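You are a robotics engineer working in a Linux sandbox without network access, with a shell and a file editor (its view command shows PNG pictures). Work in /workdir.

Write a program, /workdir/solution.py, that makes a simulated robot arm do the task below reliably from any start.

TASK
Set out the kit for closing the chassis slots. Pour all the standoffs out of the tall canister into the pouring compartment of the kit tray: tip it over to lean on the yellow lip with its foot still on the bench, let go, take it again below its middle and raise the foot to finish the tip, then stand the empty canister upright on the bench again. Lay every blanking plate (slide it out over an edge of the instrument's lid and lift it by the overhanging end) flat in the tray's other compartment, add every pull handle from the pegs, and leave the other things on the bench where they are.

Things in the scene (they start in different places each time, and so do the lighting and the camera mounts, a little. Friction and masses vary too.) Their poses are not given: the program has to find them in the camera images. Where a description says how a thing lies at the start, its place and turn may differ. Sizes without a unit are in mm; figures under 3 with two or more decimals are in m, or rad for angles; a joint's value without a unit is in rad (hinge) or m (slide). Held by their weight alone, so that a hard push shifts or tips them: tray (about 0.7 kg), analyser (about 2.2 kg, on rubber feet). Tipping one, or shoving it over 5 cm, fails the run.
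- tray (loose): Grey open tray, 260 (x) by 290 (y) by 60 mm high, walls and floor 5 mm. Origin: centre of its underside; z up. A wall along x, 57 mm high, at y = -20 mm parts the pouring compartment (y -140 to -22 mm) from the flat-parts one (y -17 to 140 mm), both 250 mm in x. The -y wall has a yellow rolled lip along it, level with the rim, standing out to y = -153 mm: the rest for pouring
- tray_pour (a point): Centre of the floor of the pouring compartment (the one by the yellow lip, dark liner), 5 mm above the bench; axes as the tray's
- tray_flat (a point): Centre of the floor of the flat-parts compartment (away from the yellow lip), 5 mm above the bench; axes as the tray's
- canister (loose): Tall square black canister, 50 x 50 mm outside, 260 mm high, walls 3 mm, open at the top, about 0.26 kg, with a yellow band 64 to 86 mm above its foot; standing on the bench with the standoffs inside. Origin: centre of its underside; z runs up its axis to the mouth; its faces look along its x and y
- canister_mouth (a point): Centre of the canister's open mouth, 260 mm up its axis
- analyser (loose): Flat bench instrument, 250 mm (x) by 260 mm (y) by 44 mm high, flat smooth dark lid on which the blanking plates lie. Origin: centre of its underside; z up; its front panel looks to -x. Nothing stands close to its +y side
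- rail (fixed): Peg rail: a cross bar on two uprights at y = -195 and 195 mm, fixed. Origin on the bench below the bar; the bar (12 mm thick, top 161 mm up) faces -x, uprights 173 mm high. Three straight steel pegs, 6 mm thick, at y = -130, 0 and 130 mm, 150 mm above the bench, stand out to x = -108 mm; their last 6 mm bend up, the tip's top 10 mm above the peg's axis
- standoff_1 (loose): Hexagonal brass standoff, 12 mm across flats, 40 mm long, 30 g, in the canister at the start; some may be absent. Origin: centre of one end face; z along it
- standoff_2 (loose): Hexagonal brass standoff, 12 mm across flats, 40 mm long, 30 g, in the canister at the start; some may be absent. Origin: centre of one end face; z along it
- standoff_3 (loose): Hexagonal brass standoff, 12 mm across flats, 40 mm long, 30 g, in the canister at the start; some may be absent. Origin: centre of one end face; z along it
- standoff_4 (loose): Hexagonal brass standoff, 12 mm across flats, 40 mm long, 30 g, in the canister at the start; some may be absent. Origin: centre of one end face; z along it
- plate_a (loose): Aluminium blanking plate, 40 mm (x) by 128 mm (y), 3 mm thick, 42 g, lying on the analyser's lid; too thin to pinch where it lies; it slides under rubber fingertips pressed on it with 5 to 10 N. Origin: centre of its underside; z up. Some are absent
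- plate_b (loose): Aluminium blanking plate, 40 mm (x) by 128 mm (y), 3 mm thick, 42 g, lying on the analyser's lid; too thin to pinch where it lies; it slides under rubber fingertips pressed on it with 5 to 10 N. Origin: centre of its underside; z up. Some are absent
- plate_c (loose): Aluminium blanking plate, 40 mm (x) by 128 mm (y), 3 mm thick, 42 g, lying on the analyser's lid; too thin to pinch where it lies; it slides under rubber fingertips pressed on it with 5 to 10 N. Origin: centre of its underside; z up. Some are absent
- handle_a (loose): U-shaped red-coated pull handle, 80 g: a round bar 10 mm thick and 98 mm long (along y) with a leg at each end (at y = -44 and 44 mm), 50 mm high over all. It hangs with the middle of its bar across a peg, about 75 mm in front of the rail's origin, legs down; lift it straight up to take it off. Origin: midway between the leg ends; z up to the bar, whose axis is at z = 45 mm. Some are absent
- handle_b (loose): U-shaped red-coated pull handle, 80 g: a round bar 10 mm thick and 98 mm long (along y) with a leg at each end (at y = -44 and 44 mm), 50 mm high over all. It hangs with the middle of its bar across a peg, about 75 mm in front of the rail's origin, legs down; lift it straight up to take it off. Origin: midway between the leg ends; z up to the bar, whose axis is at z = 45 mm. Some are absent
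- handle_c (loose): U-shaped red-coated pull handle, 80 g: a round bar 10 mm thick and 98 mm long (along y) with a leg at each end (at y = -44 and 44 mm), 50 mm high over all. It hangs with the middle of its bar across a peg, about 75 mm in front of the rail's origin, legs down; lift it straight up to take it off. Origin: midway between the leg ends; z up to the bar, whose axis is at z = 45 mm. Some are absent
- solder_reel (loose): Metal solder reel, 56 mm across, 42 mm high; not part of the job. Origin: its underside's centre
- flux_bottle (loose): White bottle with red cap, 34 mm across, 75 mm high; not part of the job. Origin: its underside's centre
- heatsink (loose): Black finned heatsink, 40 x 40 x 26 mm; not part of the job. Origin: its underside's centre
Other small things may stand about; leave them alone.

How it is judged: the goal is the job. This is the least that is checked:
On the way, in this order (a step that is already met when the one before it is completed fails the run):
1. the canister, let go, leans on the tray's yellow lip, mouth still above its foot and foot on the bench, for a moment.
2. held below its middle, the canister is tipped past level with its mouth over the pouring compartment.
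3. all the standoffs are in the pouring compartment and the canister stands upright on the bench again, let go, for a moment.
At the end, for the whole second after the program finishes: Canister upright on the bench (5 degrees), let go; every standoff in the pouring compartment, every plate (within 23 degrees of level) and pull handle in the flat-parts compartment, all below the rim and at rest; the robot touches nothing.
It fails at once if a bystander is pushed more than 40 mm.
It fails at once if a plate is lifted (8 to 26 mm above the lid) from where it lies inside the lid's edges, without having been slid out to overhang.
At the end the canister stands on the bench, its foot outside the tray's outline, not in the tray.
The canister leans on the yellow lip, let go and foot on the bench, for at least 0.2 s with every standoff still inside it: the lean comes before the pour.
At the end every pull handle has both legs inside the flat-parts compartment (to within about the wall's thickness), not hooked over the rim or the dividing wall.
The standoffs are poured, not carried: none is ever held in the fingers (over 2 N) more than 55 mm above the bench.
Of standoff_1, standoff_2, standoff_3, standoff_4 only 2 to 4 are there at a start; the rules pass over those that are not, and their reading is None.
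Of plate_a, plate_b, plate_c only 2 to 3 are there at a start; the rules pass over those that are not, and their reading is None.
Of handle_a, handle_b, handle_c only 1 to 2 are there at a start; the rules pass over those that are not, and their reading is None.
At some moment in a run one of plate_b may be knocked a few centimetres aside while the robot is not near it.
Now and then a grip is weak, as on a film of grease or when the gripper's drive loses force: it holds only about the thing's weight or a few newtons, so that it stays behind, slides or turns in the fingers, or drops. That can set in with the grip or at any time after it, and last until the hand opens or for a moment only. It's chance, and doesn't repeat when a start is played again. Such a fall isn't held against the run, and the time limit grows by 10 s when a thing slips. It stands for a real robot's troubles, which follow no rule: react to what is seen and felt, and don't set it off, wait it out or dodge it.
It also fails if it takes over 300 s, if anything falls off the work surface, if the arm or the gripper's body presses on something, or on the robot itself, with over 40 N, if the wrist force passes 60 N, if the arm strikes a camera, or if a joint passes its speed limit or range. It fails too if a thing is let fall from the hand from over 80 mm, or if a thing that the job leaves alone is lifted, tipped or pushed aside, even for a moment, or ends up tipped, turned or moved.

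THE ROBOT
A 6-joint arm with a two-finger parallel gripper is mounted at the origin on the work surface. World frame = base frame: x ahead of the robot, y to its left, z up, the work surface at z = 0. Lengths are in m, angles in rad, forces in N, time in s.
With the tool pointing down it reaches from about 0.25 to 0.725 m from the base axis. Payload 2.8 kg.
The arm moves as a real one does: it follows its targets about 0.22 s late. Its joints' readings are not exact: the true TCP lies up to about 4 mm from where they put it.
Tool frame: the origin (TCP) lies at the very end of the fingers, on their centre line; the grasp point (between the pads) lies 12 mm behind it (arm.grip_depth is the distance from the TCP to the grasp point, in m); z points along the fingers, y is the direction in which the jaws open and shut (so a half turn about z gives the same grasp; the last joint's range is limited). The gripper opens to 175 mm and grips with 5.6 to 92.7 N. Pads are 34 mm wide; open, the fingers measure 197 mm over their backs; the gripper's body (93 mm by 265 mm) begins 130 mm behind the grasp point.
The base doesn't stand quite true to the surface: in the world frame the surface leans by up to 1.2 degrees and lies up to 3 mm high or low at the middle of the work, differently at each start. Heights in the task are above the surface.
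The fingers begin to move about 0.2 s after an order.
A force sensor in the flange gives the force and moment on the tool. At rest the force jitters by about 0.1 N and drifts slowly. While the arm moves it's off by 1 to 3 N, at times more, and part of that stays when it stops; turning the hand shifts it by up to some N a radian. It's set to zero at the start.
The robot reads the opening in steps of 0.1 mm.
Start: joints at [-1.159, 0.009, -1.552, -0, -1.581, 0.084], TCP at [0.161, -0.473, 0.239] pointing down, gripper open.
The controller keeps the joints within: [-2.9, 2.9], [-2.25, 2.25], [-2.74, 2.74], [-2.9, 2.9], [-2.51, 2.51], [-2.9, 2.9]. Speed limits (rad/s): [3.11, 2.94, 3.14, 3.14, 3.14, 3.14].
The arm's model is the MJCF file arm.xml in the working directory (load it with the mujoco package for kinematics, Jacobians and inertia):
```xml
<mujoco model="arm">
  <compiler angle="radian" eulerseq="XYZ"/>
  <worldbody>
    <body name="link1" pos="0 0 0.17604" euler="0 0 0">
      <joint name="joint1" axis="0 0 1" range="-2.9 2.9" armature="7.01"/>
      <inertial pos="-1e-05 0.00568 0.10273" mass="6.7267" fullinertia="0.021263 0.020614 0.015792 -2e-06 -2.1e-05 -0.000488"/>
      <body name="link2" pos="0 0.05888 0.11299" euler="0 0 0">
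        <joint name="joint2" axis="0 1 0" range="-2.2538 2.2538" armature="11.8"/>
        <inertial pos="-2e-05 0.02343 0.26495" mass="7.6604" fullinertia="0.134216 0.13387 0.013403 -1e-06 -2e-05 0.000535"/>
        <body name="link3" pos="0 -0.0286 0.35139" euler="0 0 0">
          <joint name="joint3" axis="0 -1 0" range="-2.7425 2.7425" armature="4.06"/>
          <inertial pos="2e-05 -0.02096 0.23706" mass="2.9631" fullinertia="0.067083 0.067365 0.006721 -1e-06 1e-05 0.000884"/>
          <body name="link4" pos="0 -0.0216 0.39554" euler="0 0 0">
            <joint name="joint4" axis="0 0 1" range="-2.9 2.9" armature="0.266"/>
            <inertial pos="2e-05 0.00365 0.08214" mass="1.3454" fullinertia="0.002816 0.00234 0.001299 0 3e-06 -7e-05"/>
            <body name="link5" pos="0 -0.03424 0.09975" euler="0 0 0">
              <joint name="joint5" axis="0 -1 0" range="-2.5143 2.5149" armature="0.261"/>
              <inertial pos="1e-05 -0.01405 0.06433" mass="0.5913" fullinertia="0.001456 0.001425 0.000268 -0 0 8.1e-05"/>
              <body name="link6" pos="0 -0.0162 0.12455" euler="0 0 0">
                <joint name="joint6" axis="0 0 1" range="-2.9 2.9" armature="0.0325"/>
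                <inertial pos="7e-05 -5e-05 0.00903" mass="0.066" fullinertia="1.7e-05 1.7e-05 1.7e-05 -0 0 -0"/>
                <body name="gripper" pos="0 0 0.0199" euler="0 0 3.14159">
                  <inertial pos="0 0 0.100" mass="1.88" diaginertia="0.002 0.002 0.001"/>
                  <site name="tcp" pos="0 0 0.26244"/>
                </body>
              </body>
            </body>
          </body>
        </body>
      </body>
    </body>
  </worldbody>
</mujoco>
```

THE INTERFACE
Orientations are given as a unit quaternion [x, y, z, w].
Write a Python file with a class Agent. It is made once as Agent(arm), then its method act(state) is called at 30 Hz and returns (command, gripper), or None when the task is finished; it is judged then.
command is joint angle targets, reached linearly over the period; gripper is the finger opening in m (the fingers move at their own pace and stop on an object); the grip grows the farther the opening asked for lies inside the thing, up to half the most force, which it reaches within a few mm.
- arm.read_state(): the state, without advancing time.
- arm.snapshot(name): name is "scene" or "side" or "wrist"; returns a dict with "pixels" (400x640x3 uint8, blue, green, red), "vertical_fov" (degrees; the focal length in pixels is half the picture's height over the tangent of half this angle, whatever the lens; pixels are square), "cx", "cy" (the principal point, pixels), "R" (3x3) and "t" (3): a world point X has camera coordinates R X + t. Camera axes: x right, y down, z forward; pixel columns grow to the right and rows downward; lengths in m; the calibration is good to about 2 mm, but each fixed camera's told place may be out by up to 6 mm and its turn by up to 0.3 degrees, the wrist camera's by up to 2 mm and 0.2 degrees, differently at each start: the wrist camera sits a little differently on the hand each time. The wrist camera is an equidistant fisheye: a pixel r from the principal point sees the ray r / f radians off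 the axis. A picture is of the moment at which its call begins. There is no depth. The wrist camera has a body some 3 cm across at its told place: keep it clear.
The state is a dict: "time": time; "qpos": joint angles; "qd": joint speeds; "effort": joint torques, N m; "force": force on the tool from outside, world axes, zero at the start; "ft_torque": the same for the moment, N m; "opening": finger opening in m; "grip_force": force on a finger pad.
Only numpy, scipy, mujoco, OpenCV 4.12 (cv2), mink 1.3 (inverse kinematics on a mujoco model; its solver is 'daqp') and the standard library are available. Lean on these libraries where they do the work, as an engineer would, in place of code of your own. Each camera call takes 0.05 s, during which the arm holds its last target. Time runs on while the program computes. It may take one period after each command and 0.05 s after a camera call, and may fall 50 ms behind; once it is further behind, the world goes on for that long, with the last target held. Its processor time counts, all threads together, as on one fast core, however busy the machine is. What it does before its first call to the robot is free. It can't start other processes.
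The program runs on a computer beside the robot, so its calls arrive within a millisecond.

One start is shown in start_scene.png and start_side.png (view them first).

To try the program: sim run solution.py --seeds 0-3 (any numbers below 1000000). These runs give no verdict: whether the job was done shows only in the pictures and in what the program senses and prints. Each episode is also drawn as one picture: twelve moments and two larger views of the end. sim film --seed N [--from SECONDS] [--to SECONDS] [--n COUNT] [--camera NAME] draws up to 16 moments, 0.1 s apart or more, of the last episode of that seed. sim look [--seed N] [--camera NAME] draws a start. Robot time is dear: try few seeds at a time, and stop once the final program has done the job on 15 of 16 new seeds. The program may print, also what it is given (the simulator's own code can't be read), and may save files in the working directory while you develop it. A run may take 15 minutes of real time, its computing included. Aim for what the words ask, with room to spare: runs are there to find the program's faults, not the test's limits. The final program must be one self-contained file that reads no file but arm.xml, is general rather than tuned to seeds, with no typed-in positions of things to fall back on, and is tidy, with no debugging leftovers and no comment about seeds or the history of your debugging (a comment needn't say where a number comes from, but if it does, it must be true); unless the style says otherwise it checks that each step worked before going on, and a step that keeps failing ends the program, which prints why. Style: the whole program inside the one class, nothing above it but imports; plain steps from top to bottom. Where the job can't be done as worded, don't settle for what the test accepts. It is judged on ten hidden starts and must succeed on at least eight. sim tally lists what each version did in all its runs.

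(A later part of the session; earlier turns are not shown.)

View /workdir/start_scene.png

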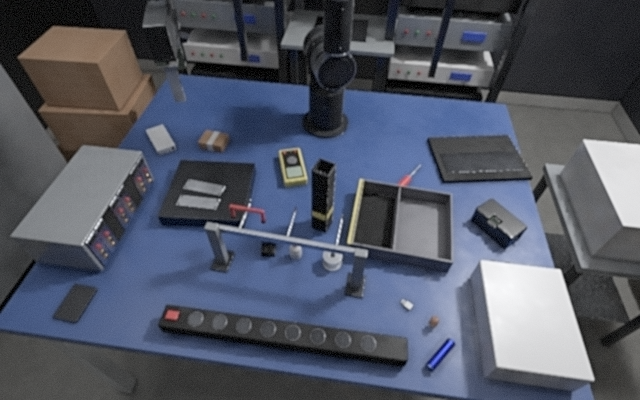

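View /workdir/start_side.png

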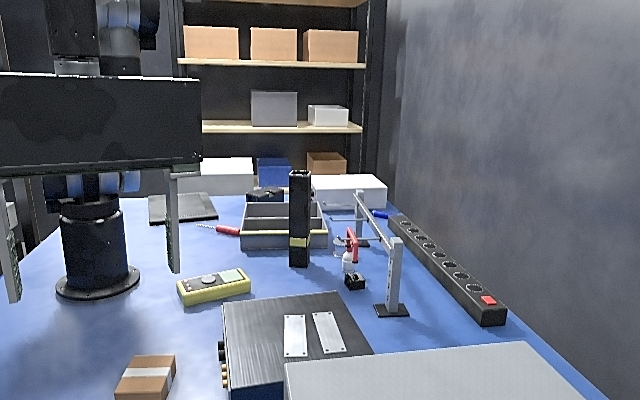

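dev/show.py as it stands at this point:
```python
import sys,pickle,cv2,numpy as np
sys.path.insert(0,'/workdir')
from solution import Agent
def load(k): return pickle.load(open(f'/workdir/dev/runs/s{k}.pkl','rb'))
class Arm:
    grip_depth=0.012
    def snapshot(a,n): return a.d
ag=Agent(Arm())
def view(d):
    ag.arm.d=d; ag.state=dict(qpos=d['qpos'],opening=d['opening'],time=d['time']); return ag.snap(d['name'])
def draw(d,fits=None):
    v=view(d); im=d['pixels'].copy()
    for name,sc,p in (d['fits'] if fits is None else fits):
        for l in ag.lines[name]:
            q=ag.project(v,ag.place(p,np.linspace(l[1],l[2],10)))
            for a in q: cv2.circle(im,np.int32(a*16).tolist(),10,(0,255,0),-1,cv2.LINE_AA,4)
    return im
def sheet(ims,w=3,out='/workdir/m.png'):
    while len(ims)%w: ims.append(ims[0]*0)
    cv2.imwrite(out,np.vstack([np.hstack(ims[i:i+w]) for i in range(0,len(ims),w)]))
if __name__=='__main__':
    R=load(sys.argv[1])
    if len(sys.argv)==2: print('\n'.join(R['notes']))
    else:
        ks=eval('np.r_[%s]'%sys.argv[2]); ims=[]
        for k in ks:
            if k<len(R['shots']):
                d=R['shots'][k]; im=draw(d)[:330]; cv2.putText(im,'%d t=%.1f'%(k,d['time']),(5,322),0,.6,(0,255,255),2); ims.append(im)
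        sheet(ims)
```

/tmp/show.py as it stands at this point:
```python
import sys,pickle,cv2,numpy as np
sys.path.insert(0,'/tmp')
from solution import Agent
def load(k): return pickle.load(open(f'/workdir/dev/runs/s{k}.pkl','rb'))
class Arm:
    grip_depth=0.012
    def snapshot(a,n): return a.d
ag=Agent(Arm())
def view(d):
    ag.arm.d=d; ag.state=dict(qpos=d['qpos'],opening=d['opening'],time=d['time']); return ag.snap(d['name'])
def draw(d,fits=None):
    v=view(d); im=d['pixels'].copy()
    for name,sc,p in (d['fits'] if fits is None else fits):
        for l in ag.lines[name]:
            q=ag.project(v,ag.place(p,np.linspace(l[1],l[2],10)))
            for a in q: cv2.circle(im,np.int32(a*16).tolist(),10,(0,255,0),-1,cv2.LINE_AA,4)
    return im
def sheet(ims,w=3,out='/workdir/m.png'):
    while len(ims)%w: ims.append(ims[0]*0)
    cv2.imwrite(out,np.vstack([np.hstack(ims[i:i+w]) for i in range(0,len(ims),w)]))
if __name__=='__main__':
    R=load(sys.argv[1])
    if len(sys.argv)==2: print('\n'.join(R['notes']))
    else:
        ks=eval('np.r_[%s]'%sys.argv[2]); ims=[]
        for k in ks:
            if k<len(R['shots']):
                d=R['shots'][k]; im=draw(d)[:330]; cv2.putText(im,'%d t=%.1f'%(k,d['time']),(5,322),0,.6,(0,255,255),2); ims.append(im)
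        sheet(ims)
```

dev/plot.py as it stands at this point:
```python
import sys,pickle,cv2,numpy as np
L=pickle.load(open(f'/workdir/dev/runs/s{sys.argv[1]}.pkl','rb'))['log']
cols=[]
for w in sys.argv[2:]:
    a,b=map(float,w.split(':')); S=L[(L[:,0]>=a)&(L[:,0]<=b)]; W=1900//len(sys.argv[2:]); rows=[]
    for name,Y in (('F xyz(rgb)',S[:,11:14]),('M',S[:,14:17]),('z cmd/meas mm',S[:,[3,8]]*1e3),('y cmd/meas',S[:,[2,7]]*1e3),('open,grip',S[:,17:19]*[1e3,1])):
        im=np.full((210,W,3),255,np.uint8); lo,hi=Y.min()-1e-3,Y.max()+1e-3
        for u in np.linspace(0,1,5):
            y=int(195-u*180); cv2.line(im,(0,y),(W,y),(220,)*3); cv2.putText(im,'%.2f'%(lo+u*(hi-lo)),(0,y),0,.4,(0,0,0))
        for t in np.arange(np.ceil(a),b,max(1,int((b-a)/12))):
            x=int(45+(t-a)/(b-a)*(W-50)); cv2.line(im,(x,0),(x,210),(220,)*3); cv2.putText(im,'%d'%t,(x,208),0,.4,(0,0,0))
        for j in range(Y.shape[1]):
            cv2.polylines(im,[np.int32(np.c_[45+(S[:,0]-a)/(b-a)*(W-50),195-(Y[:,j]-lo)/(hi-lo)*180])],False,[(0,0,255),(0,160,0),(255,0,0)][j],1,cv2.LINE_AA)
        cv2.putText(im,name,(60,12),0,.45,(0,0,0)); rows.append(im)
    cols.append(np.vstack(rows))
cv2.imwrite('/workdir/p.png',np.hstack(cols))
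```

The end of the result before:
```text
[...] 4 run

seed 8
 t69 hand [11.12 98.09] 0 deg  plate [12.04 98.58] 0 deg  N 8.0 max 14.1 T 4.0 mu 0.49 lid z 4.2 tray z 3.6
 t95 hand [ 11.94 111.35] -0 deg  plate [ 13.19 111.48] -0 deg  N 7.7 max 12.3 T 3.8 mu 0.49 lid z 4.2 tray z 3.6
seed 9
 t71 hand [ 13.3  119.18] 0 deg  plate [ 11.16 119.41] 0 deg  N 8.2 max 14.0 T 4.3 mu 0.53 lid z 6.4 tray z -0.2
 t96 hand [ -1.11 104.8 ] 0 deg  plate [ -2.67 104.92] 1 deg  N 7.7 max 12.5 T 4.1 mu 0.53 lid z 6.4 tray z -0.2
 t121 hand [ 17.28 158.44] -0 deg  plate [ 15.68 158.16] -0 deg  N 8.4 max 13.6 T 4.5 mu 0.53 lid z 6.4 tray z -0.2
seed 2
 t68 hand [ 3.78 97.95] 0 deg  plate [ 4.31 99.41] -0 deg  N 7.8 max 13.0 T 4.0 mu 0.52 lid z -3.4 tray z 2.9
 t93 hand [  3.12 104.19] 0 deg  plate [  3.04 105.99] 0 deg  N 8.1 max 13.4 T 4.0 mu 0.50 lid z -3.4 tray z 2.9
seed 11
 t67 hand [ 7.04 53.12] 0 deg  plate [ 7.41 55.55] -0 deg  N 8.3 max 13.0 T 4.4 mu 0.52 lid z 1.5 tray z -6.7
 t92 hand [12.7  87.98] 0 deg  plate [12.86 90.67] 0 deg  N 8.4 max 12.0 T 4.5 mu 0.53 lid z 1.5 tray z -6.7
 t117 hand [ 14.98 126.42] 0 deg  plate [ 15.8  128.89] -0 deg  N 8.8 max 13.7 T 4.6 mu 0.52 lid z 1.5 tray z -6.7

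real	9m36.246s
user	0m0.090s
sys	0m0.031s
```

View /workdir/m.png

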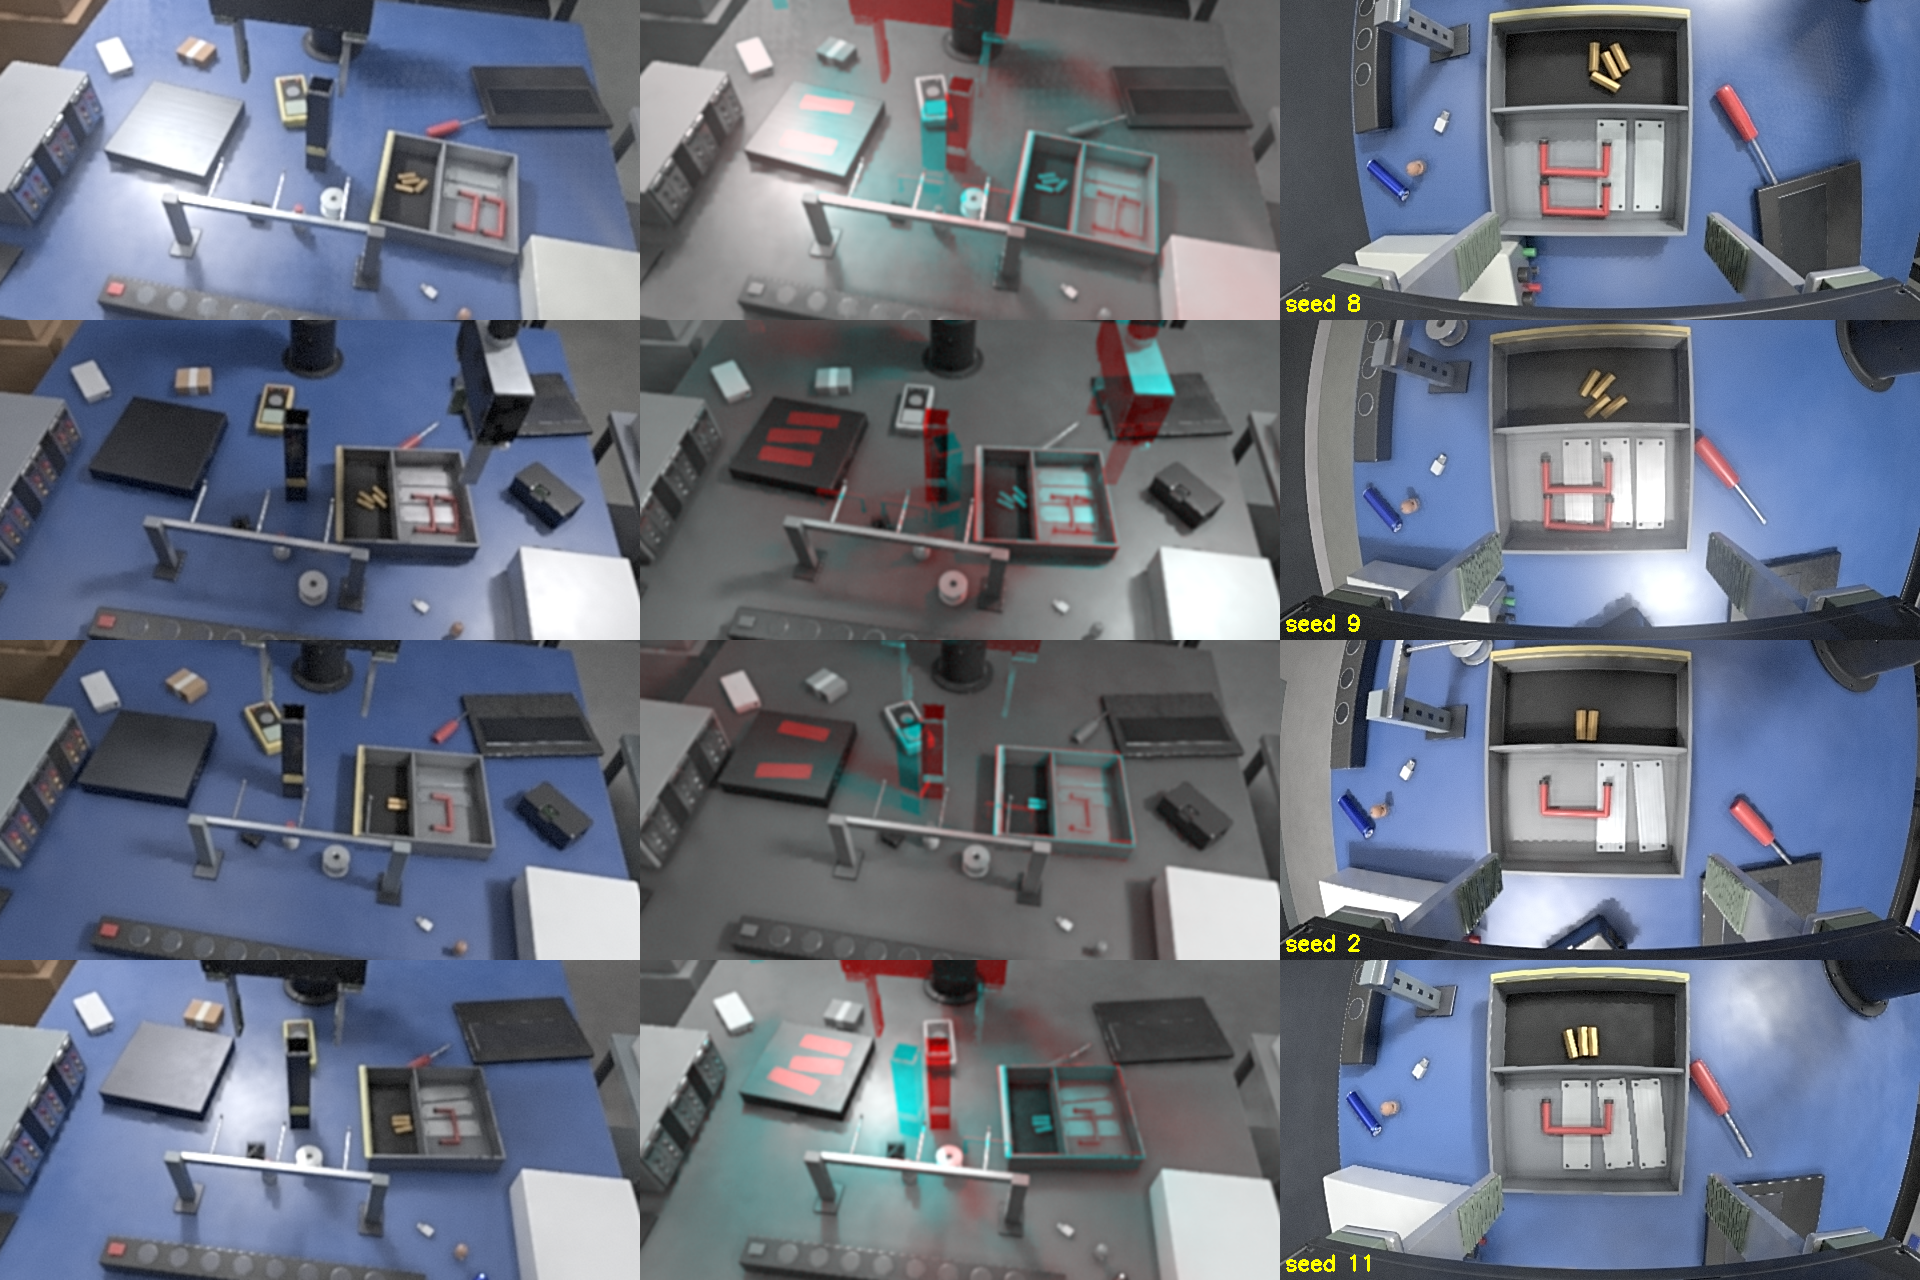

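```bash
cd /workdir; for s in 8 9 2 11; do python dev/show.py $s | grep -E "area|< count|find_stray|fit tray" | cut -c1-120; done; python dev/show.py 9 | awk '$1>180' | cut -c1-130; cat > dev/t4.py <<'E'
import sys; sys.path.insert(0,'/workdir/dev')
from show import *
np.set_printoptions(precision=1,suppress=True,linewidth=200)
for k in sys.argv[1:]:
    R=load(k); t0=R['shots'][1]['fits'][0][2]
    for d in R['shots'][1:]:
        if d['name']=='wrist':
            sc,p=ag.fit('tray',[view(d)],t0,[.015,.015,0,.05,0,0],effort=20)
            if sc>.3: print(k,'%.0f'%d['time'],'%.2f'%sc,(p-t0)[[0,1,3]]*1e3)
E
OMP_NUM_THREADS=1 python dev/t4.py 8 11; python dev/plot.py 8 13:24 25:39 41:50
```

View /workdir/p.png

```text
   5.1   fit tray [1, 2, 3] 0.61 [ 0.5153  0.3348  0.0036 -0.0763  0.      0.    ] d [ 0 -1  4 -6  0  0]
  52.8 area yellow 7 0
  62.4 area yellow 8 0
  81.1   fit tray [12] 0.62 [ 0.5117  0.3393  0.0036 -0.0834  0.      0.    ] d [-4  5  0 -7  0  0]
  87.7 < count_in_tray 1 hand [ 0.4995  0.4337  0.2    -1.6542  0.    ] open 0.1750 grip 0.0
 107.8   fit tray [17] 0.66 [ 0.5094  0.3404  0.0036 -0.0654  0.      0.    ] d [-2  1  0 18  0  0]
 114.1 < count_in_tray 2 hand [ 0.4956  0.4345  0.2    -1.6362  0.    ] open 0.1750 grip 0.0
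 135.2 area red 22 1904
 135.2 < count_in_tray 1 hand [ 0.4956  0.4345  0.2    -1.6362  0.    ] open 0.1750 grip 0.0
 152.2 area red 25 3924
 152.2 < count_in_tray 2 hand [ 0.4956  0.4345  0.2    -1.6362  0.    ] open 0.1750 grip 0.0
 156.1 area yellow 25 3248
   5.2   fit tray [1, 2, 3] 0.57 [ 0.5027  0.2675 -0.0002  0.0767  0.      0.    ] d [0 0 0 7 0 0]
  54.3 area yellow 7 0
  64.8 area yellow 8 0
  84.0   fit tray [12] 0.55 [ 0.4994  0.2698 -0.0002  0.0718  0.      0.    ] d [-3  2  0 -5  0  0]
  89.5 < count_in_tray 1 hand [ 0.4728  0.3611  0.2    -1.499   0.    ] open 0.1750 grip 0.0
 108.5   fit tray [17] 0.57 [ 0.4992  0.2701 -0.0002  0.0734  0.      0.    ] d [0 0 0 2 0 0]
 114.5 < count_in_tray 2 hand [ 0.4725  0.3614  0.2    -1.4974  0.    ] open 0.1750 grip 0.0
 135.3   fit tray [22] 0.53 [ 0.4991  0.2704 -0.0002  0.0759  0.      0.    ] d [0 0 0 3 0 0]
 141.8 < count_in_tray 3 hand [ 0.4721  0.3616  0.2    -1.4949  0.    ] open 0.1750 grip 0.0
 162.0 area red 27 1252
 162.0 < count_in_tray 1 hand [ 0.4721  0.3616  0.2    -1.4949  0.    ] open 0.1750 grip 0.0
 178.9 area red 30 2312
 178.9 < count_in_tray 1 hand [ 0.4721  0.3616  0.2    -1.4949  0.    ] open 0.1750 grip 0.0
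 181.5 > find_stray
 189.6 area red 35 2232
 189.6 < count_in_tray 1 hand [ 0.4721  0.3616  0.2    -1.4949  0.    ] open 0.1750 grip 0.0
 190.6 area yellow 35 2360
   5.1   fit tray [1, 2, 3] 0.67 [0.4394 0.2946 0.0029 0.098  0.     0.    ] d [-1 -2  3 -7  0  0]
  51.6 area yellow 7 0
  61.3 area yellow 8 0
  80.2   fit tray [12] 0.57 [0.4389 0.297  0.0029 0.0903 0.     0.    ] d [-1  2  0 -8  0  0]
  86.5 < count_in_tray 1 hand [ 0.4106  0.3878  0.2    -1.4805  0.    ] open 0.1750 grip 0.0
 106.0   fit tray [17] 0.56 [0.4416 0.2966 0.0029 0.0757 0.     0.    ] d [  3   0   0 -15   0   0]
 112.3 < count_in_tray 2 hand [ 0.4146  0.3879  0.2    -1.4951  0.    ] open 0.1750 grip 0.0
 133.1 area red 22 1764
 133.1 < count_in_tray 1 hand [ 0.4146  0.3879  0.2    -1.4951  0.    ] open 0.1750 grip 0.0
 136.8 area yellow 22 1492
   5.1   fit tray [1, 2, 3] 0.59 [ 0.4584  0.3151 -0.0067  0.1471  0.      0.    ] d [-3  3 -7  7  0  0]
  51.4 area yellow 7 0
  61.1 area yellow 8 0
  79.0   fit tray [12] 0.56 [ 0.4575  0.3177 -0.0067  0.1397  0.      0.    ] d [-1  3  0 -7  0  0]
  85.0 < count_in_tray 1 hand [ 0.4247  0.407   0.2    -1.4311  0.    ] open 0.1750 grip 0.0
 104.1   fit tray [17] 0.57 [ 0.4572  0.3184 -0.0067  0.1403  0.      0.    ] d [0 1 0 1 0 0]
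 110.4 < count_in_tray 2 hand [ 0.4244  0.4077  0.2    -1.4305  0.    ] open 0.1750 grip 0.0
 130.6   fit tray [22] 0.53 [ 0.4599  0.3194 -0.0067  0.1217  0.      0.    ] d [  3   1   0 -19   0   0]
 136.9 < count_in_tray 3 hand [ 0.4288  0.4093  0.2    -1.4491  0.    ] open 0.1750 grip 0.0
 157.3 area red 27 1776
 157.3 < count_in_tray 1 hand [ 0.4288  0.4093  0.2    -1.4491  0.    ] open 0.1750 grip 0.0
 161.0 area yellow 27 2212
 181.5   fit handle [31] 0.03 [ 0.612   0.1388  0.1212 -0.6166  0.      0.1403] d [ -2   7   4 -80   0 140]
 181.5   fit handle [31] 0.16 [ 0.6695 -0.0245  0.1133  0.3927  0.     -0.1104] d [   7   -3   -4  -21    0 -110]
 181.5   fit handle [31] -0.00 [ 0.6055 -0.1257  0.1148 -0.5203  0.      0.0828] d [ 1  2 -3 16  0 83]
 181.5 < look_at_pegs [] hand [ 0.519  -0.0114  0.31   -0.0366  0.    ] open 0.1750 grip 0.0
 181.5 > find_stray
 186.0   fit handle [32, 33, 34] 0.31 [ 0.3307  0.2617 -0.0095  0.8392 -0.5989  0.1828] d [  -1   -8  -15   71 -599  183]
 186.0   fit handle [1, 2, 3] 0.33 [ 0.3296  0.2635 -0.0095  0.8392 -0.5989  0.1828] d [-1  2  0  0  0  0]
 186.0   fit handle [32, 33, 34] 0.30 [ 0.313   0.2587 -0.0175  0.9528 -0.599   0.6725] d [  29    1  -28   45 -599 -898]
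 186.0   fit handle [1, 2, 3] 0.32 [ 0.313   0.2587 -0.0175  0.9528 -0.599   0.6725] d [0 0 0 0 0 0]
 186.0   fit handle [32, 33, 34] 0.32 [ 0.3397  0.2963 -0.0159 -2.5871  0.5916  0.6711] d [  -7  -25  -26 -144  592 -900]
 186.0   fit handle [1, 2, 3] 0.35 [ 0.3403  0.2956 -0.0159 -2.5871  0.5916  0.6711] d [ 1 -1  0  0  0  0]
 186.0   fit handle [32, 33, 34] 0.28 [ 0.5148  0.4148 -0.0168 -1.6235  0.0383  0.6712] d [   0  -23  -27  -18   38 -900]
 186.0   fit handle [1, 2, 3] -0.00 [ 0.5154  0.4146 -0.0168 -1.6235  0.0383  0.6712] d [1 0 0 0 0 0]
 186.0   fit handle [32, 33, 34] 0.29 [ 0.2952  0.273   0.0498  0.7092 -0.5485  2.4666] d [  -1   21   -5 -198 -548  896]
 186.0   fit handle [1, 2, 3] 0.32 [ 0.2952  0.273   0.0498  0.7092 -0.5485  2.4666] d [0 0 0 0 0 0]
 186.0   fit handle [32, 33, 34] 0.29 [ 0.3292  0.3087  0.0531 -2.3328  0.509   2.4707] d [-27  -6  -1 111 509 900]
 186.0   fit handle [1, 2, 3] 0.32 [ 0.3292  0.3087  0.0531 -2.3328  0.509   2.4707] d [0 0 0 0 0 0]
 186.0 > count_in_tray
 189.6 area red 35 2232
 189.6 < count_in_tray 1 hand [ 0.4721  0.3616  0.2    -1.4949  0.    ] open 0.1750 grip 0.0
 190.6 area yellow 35 2360
8 2 0.57 [ 0.5 -1.2 -1.5]
8 4 0.68 [-1.8  0.6  3.9]
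8 5 0.70 [-3.9  0.2  4.1]
8 10 0.46 [-0.7  0.5  3.3]
8 25 0.53 [-1.6 -0.3  4. ]
8 41 0.52 [-1.3  3.7 -3.1]
8 53 0.34 [ 3.9  1.  14.5]
8 62 0.52 [-1.7  3.6  5.3]
8 65 0.54 [  3.3  -0.1 -14.3]
8 81 0.63 [-3.7  4.5 -6.4]
8 88 0.73 [-5.9  5.3 11.2]
8 91 0.54 [-0.2  1.6  8.2]
8 108 0.66 [-5.8  5.6 10.9]
8 114 0.72 [-5.8  5.5  9.7]
8 118 0.54 [0.1 1.2 4.9]
8 120 0.66 [-3.8  6.3  7.7]
8 122 0.56 [-3.9  6.2  8.9]
8 135 0.73 [-5.8  5.3 11.7]
8 138 0.66 [-3.7  5.5 11.5]
8 140 0.51 [-2.8  6.   8.2]
8 152 0.73 [-5.8  5.3 11. ]
8 155 0.66 [-3.7  5.5 11.4]
11 2 0.61 [ 3.4  1.3 -9.8]
11 4 0.62 [ 1.3 -0.3 -1.3]
11 5 0.63 [-1.3 -0.2 -5.7]
11 10 0.44 [  3.7   1.4 -14.3]
11 24 0.49 [ 3.3  0.3 -5.2]
11 40 0.52 [  4.    2.  -10.3]
11 51 0.44 [ 6.3  3.9 -5.7]
11 61 0.52 [ 3.3  3.2 -1. ]
11 64 0.43 [ 3.8  2.  -7.7]
11 79 0.56 [-0.9  2.6 -6.7]
11 85 0.63 [-1.1  3.1 -6.1]
11 89 0.45 [ 3.5  2.4 -5.5]
11 104 0.57 [-1.1  3.3 -6.4]
11 110 0.63 [  1.8   3.7 -24.3]
11 114 0.43 [  6.3   2.9 -22.9]
11 130 0.52 [  1.5   4.4 -24.4]
11 137 0.62 [  4.9   4.8 -42.1]
11 140 0.45 [  9.4   3.4 -47.4]
11 143 0.67 [  5.9   3.9 -46. ]
11 144 0.31 [  4.9   5.6 -49.4]
11 157 0.62 [  4.9   4.8 -43.4]
11 160 0.68 [  6.3   4.7 -47.2]
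```

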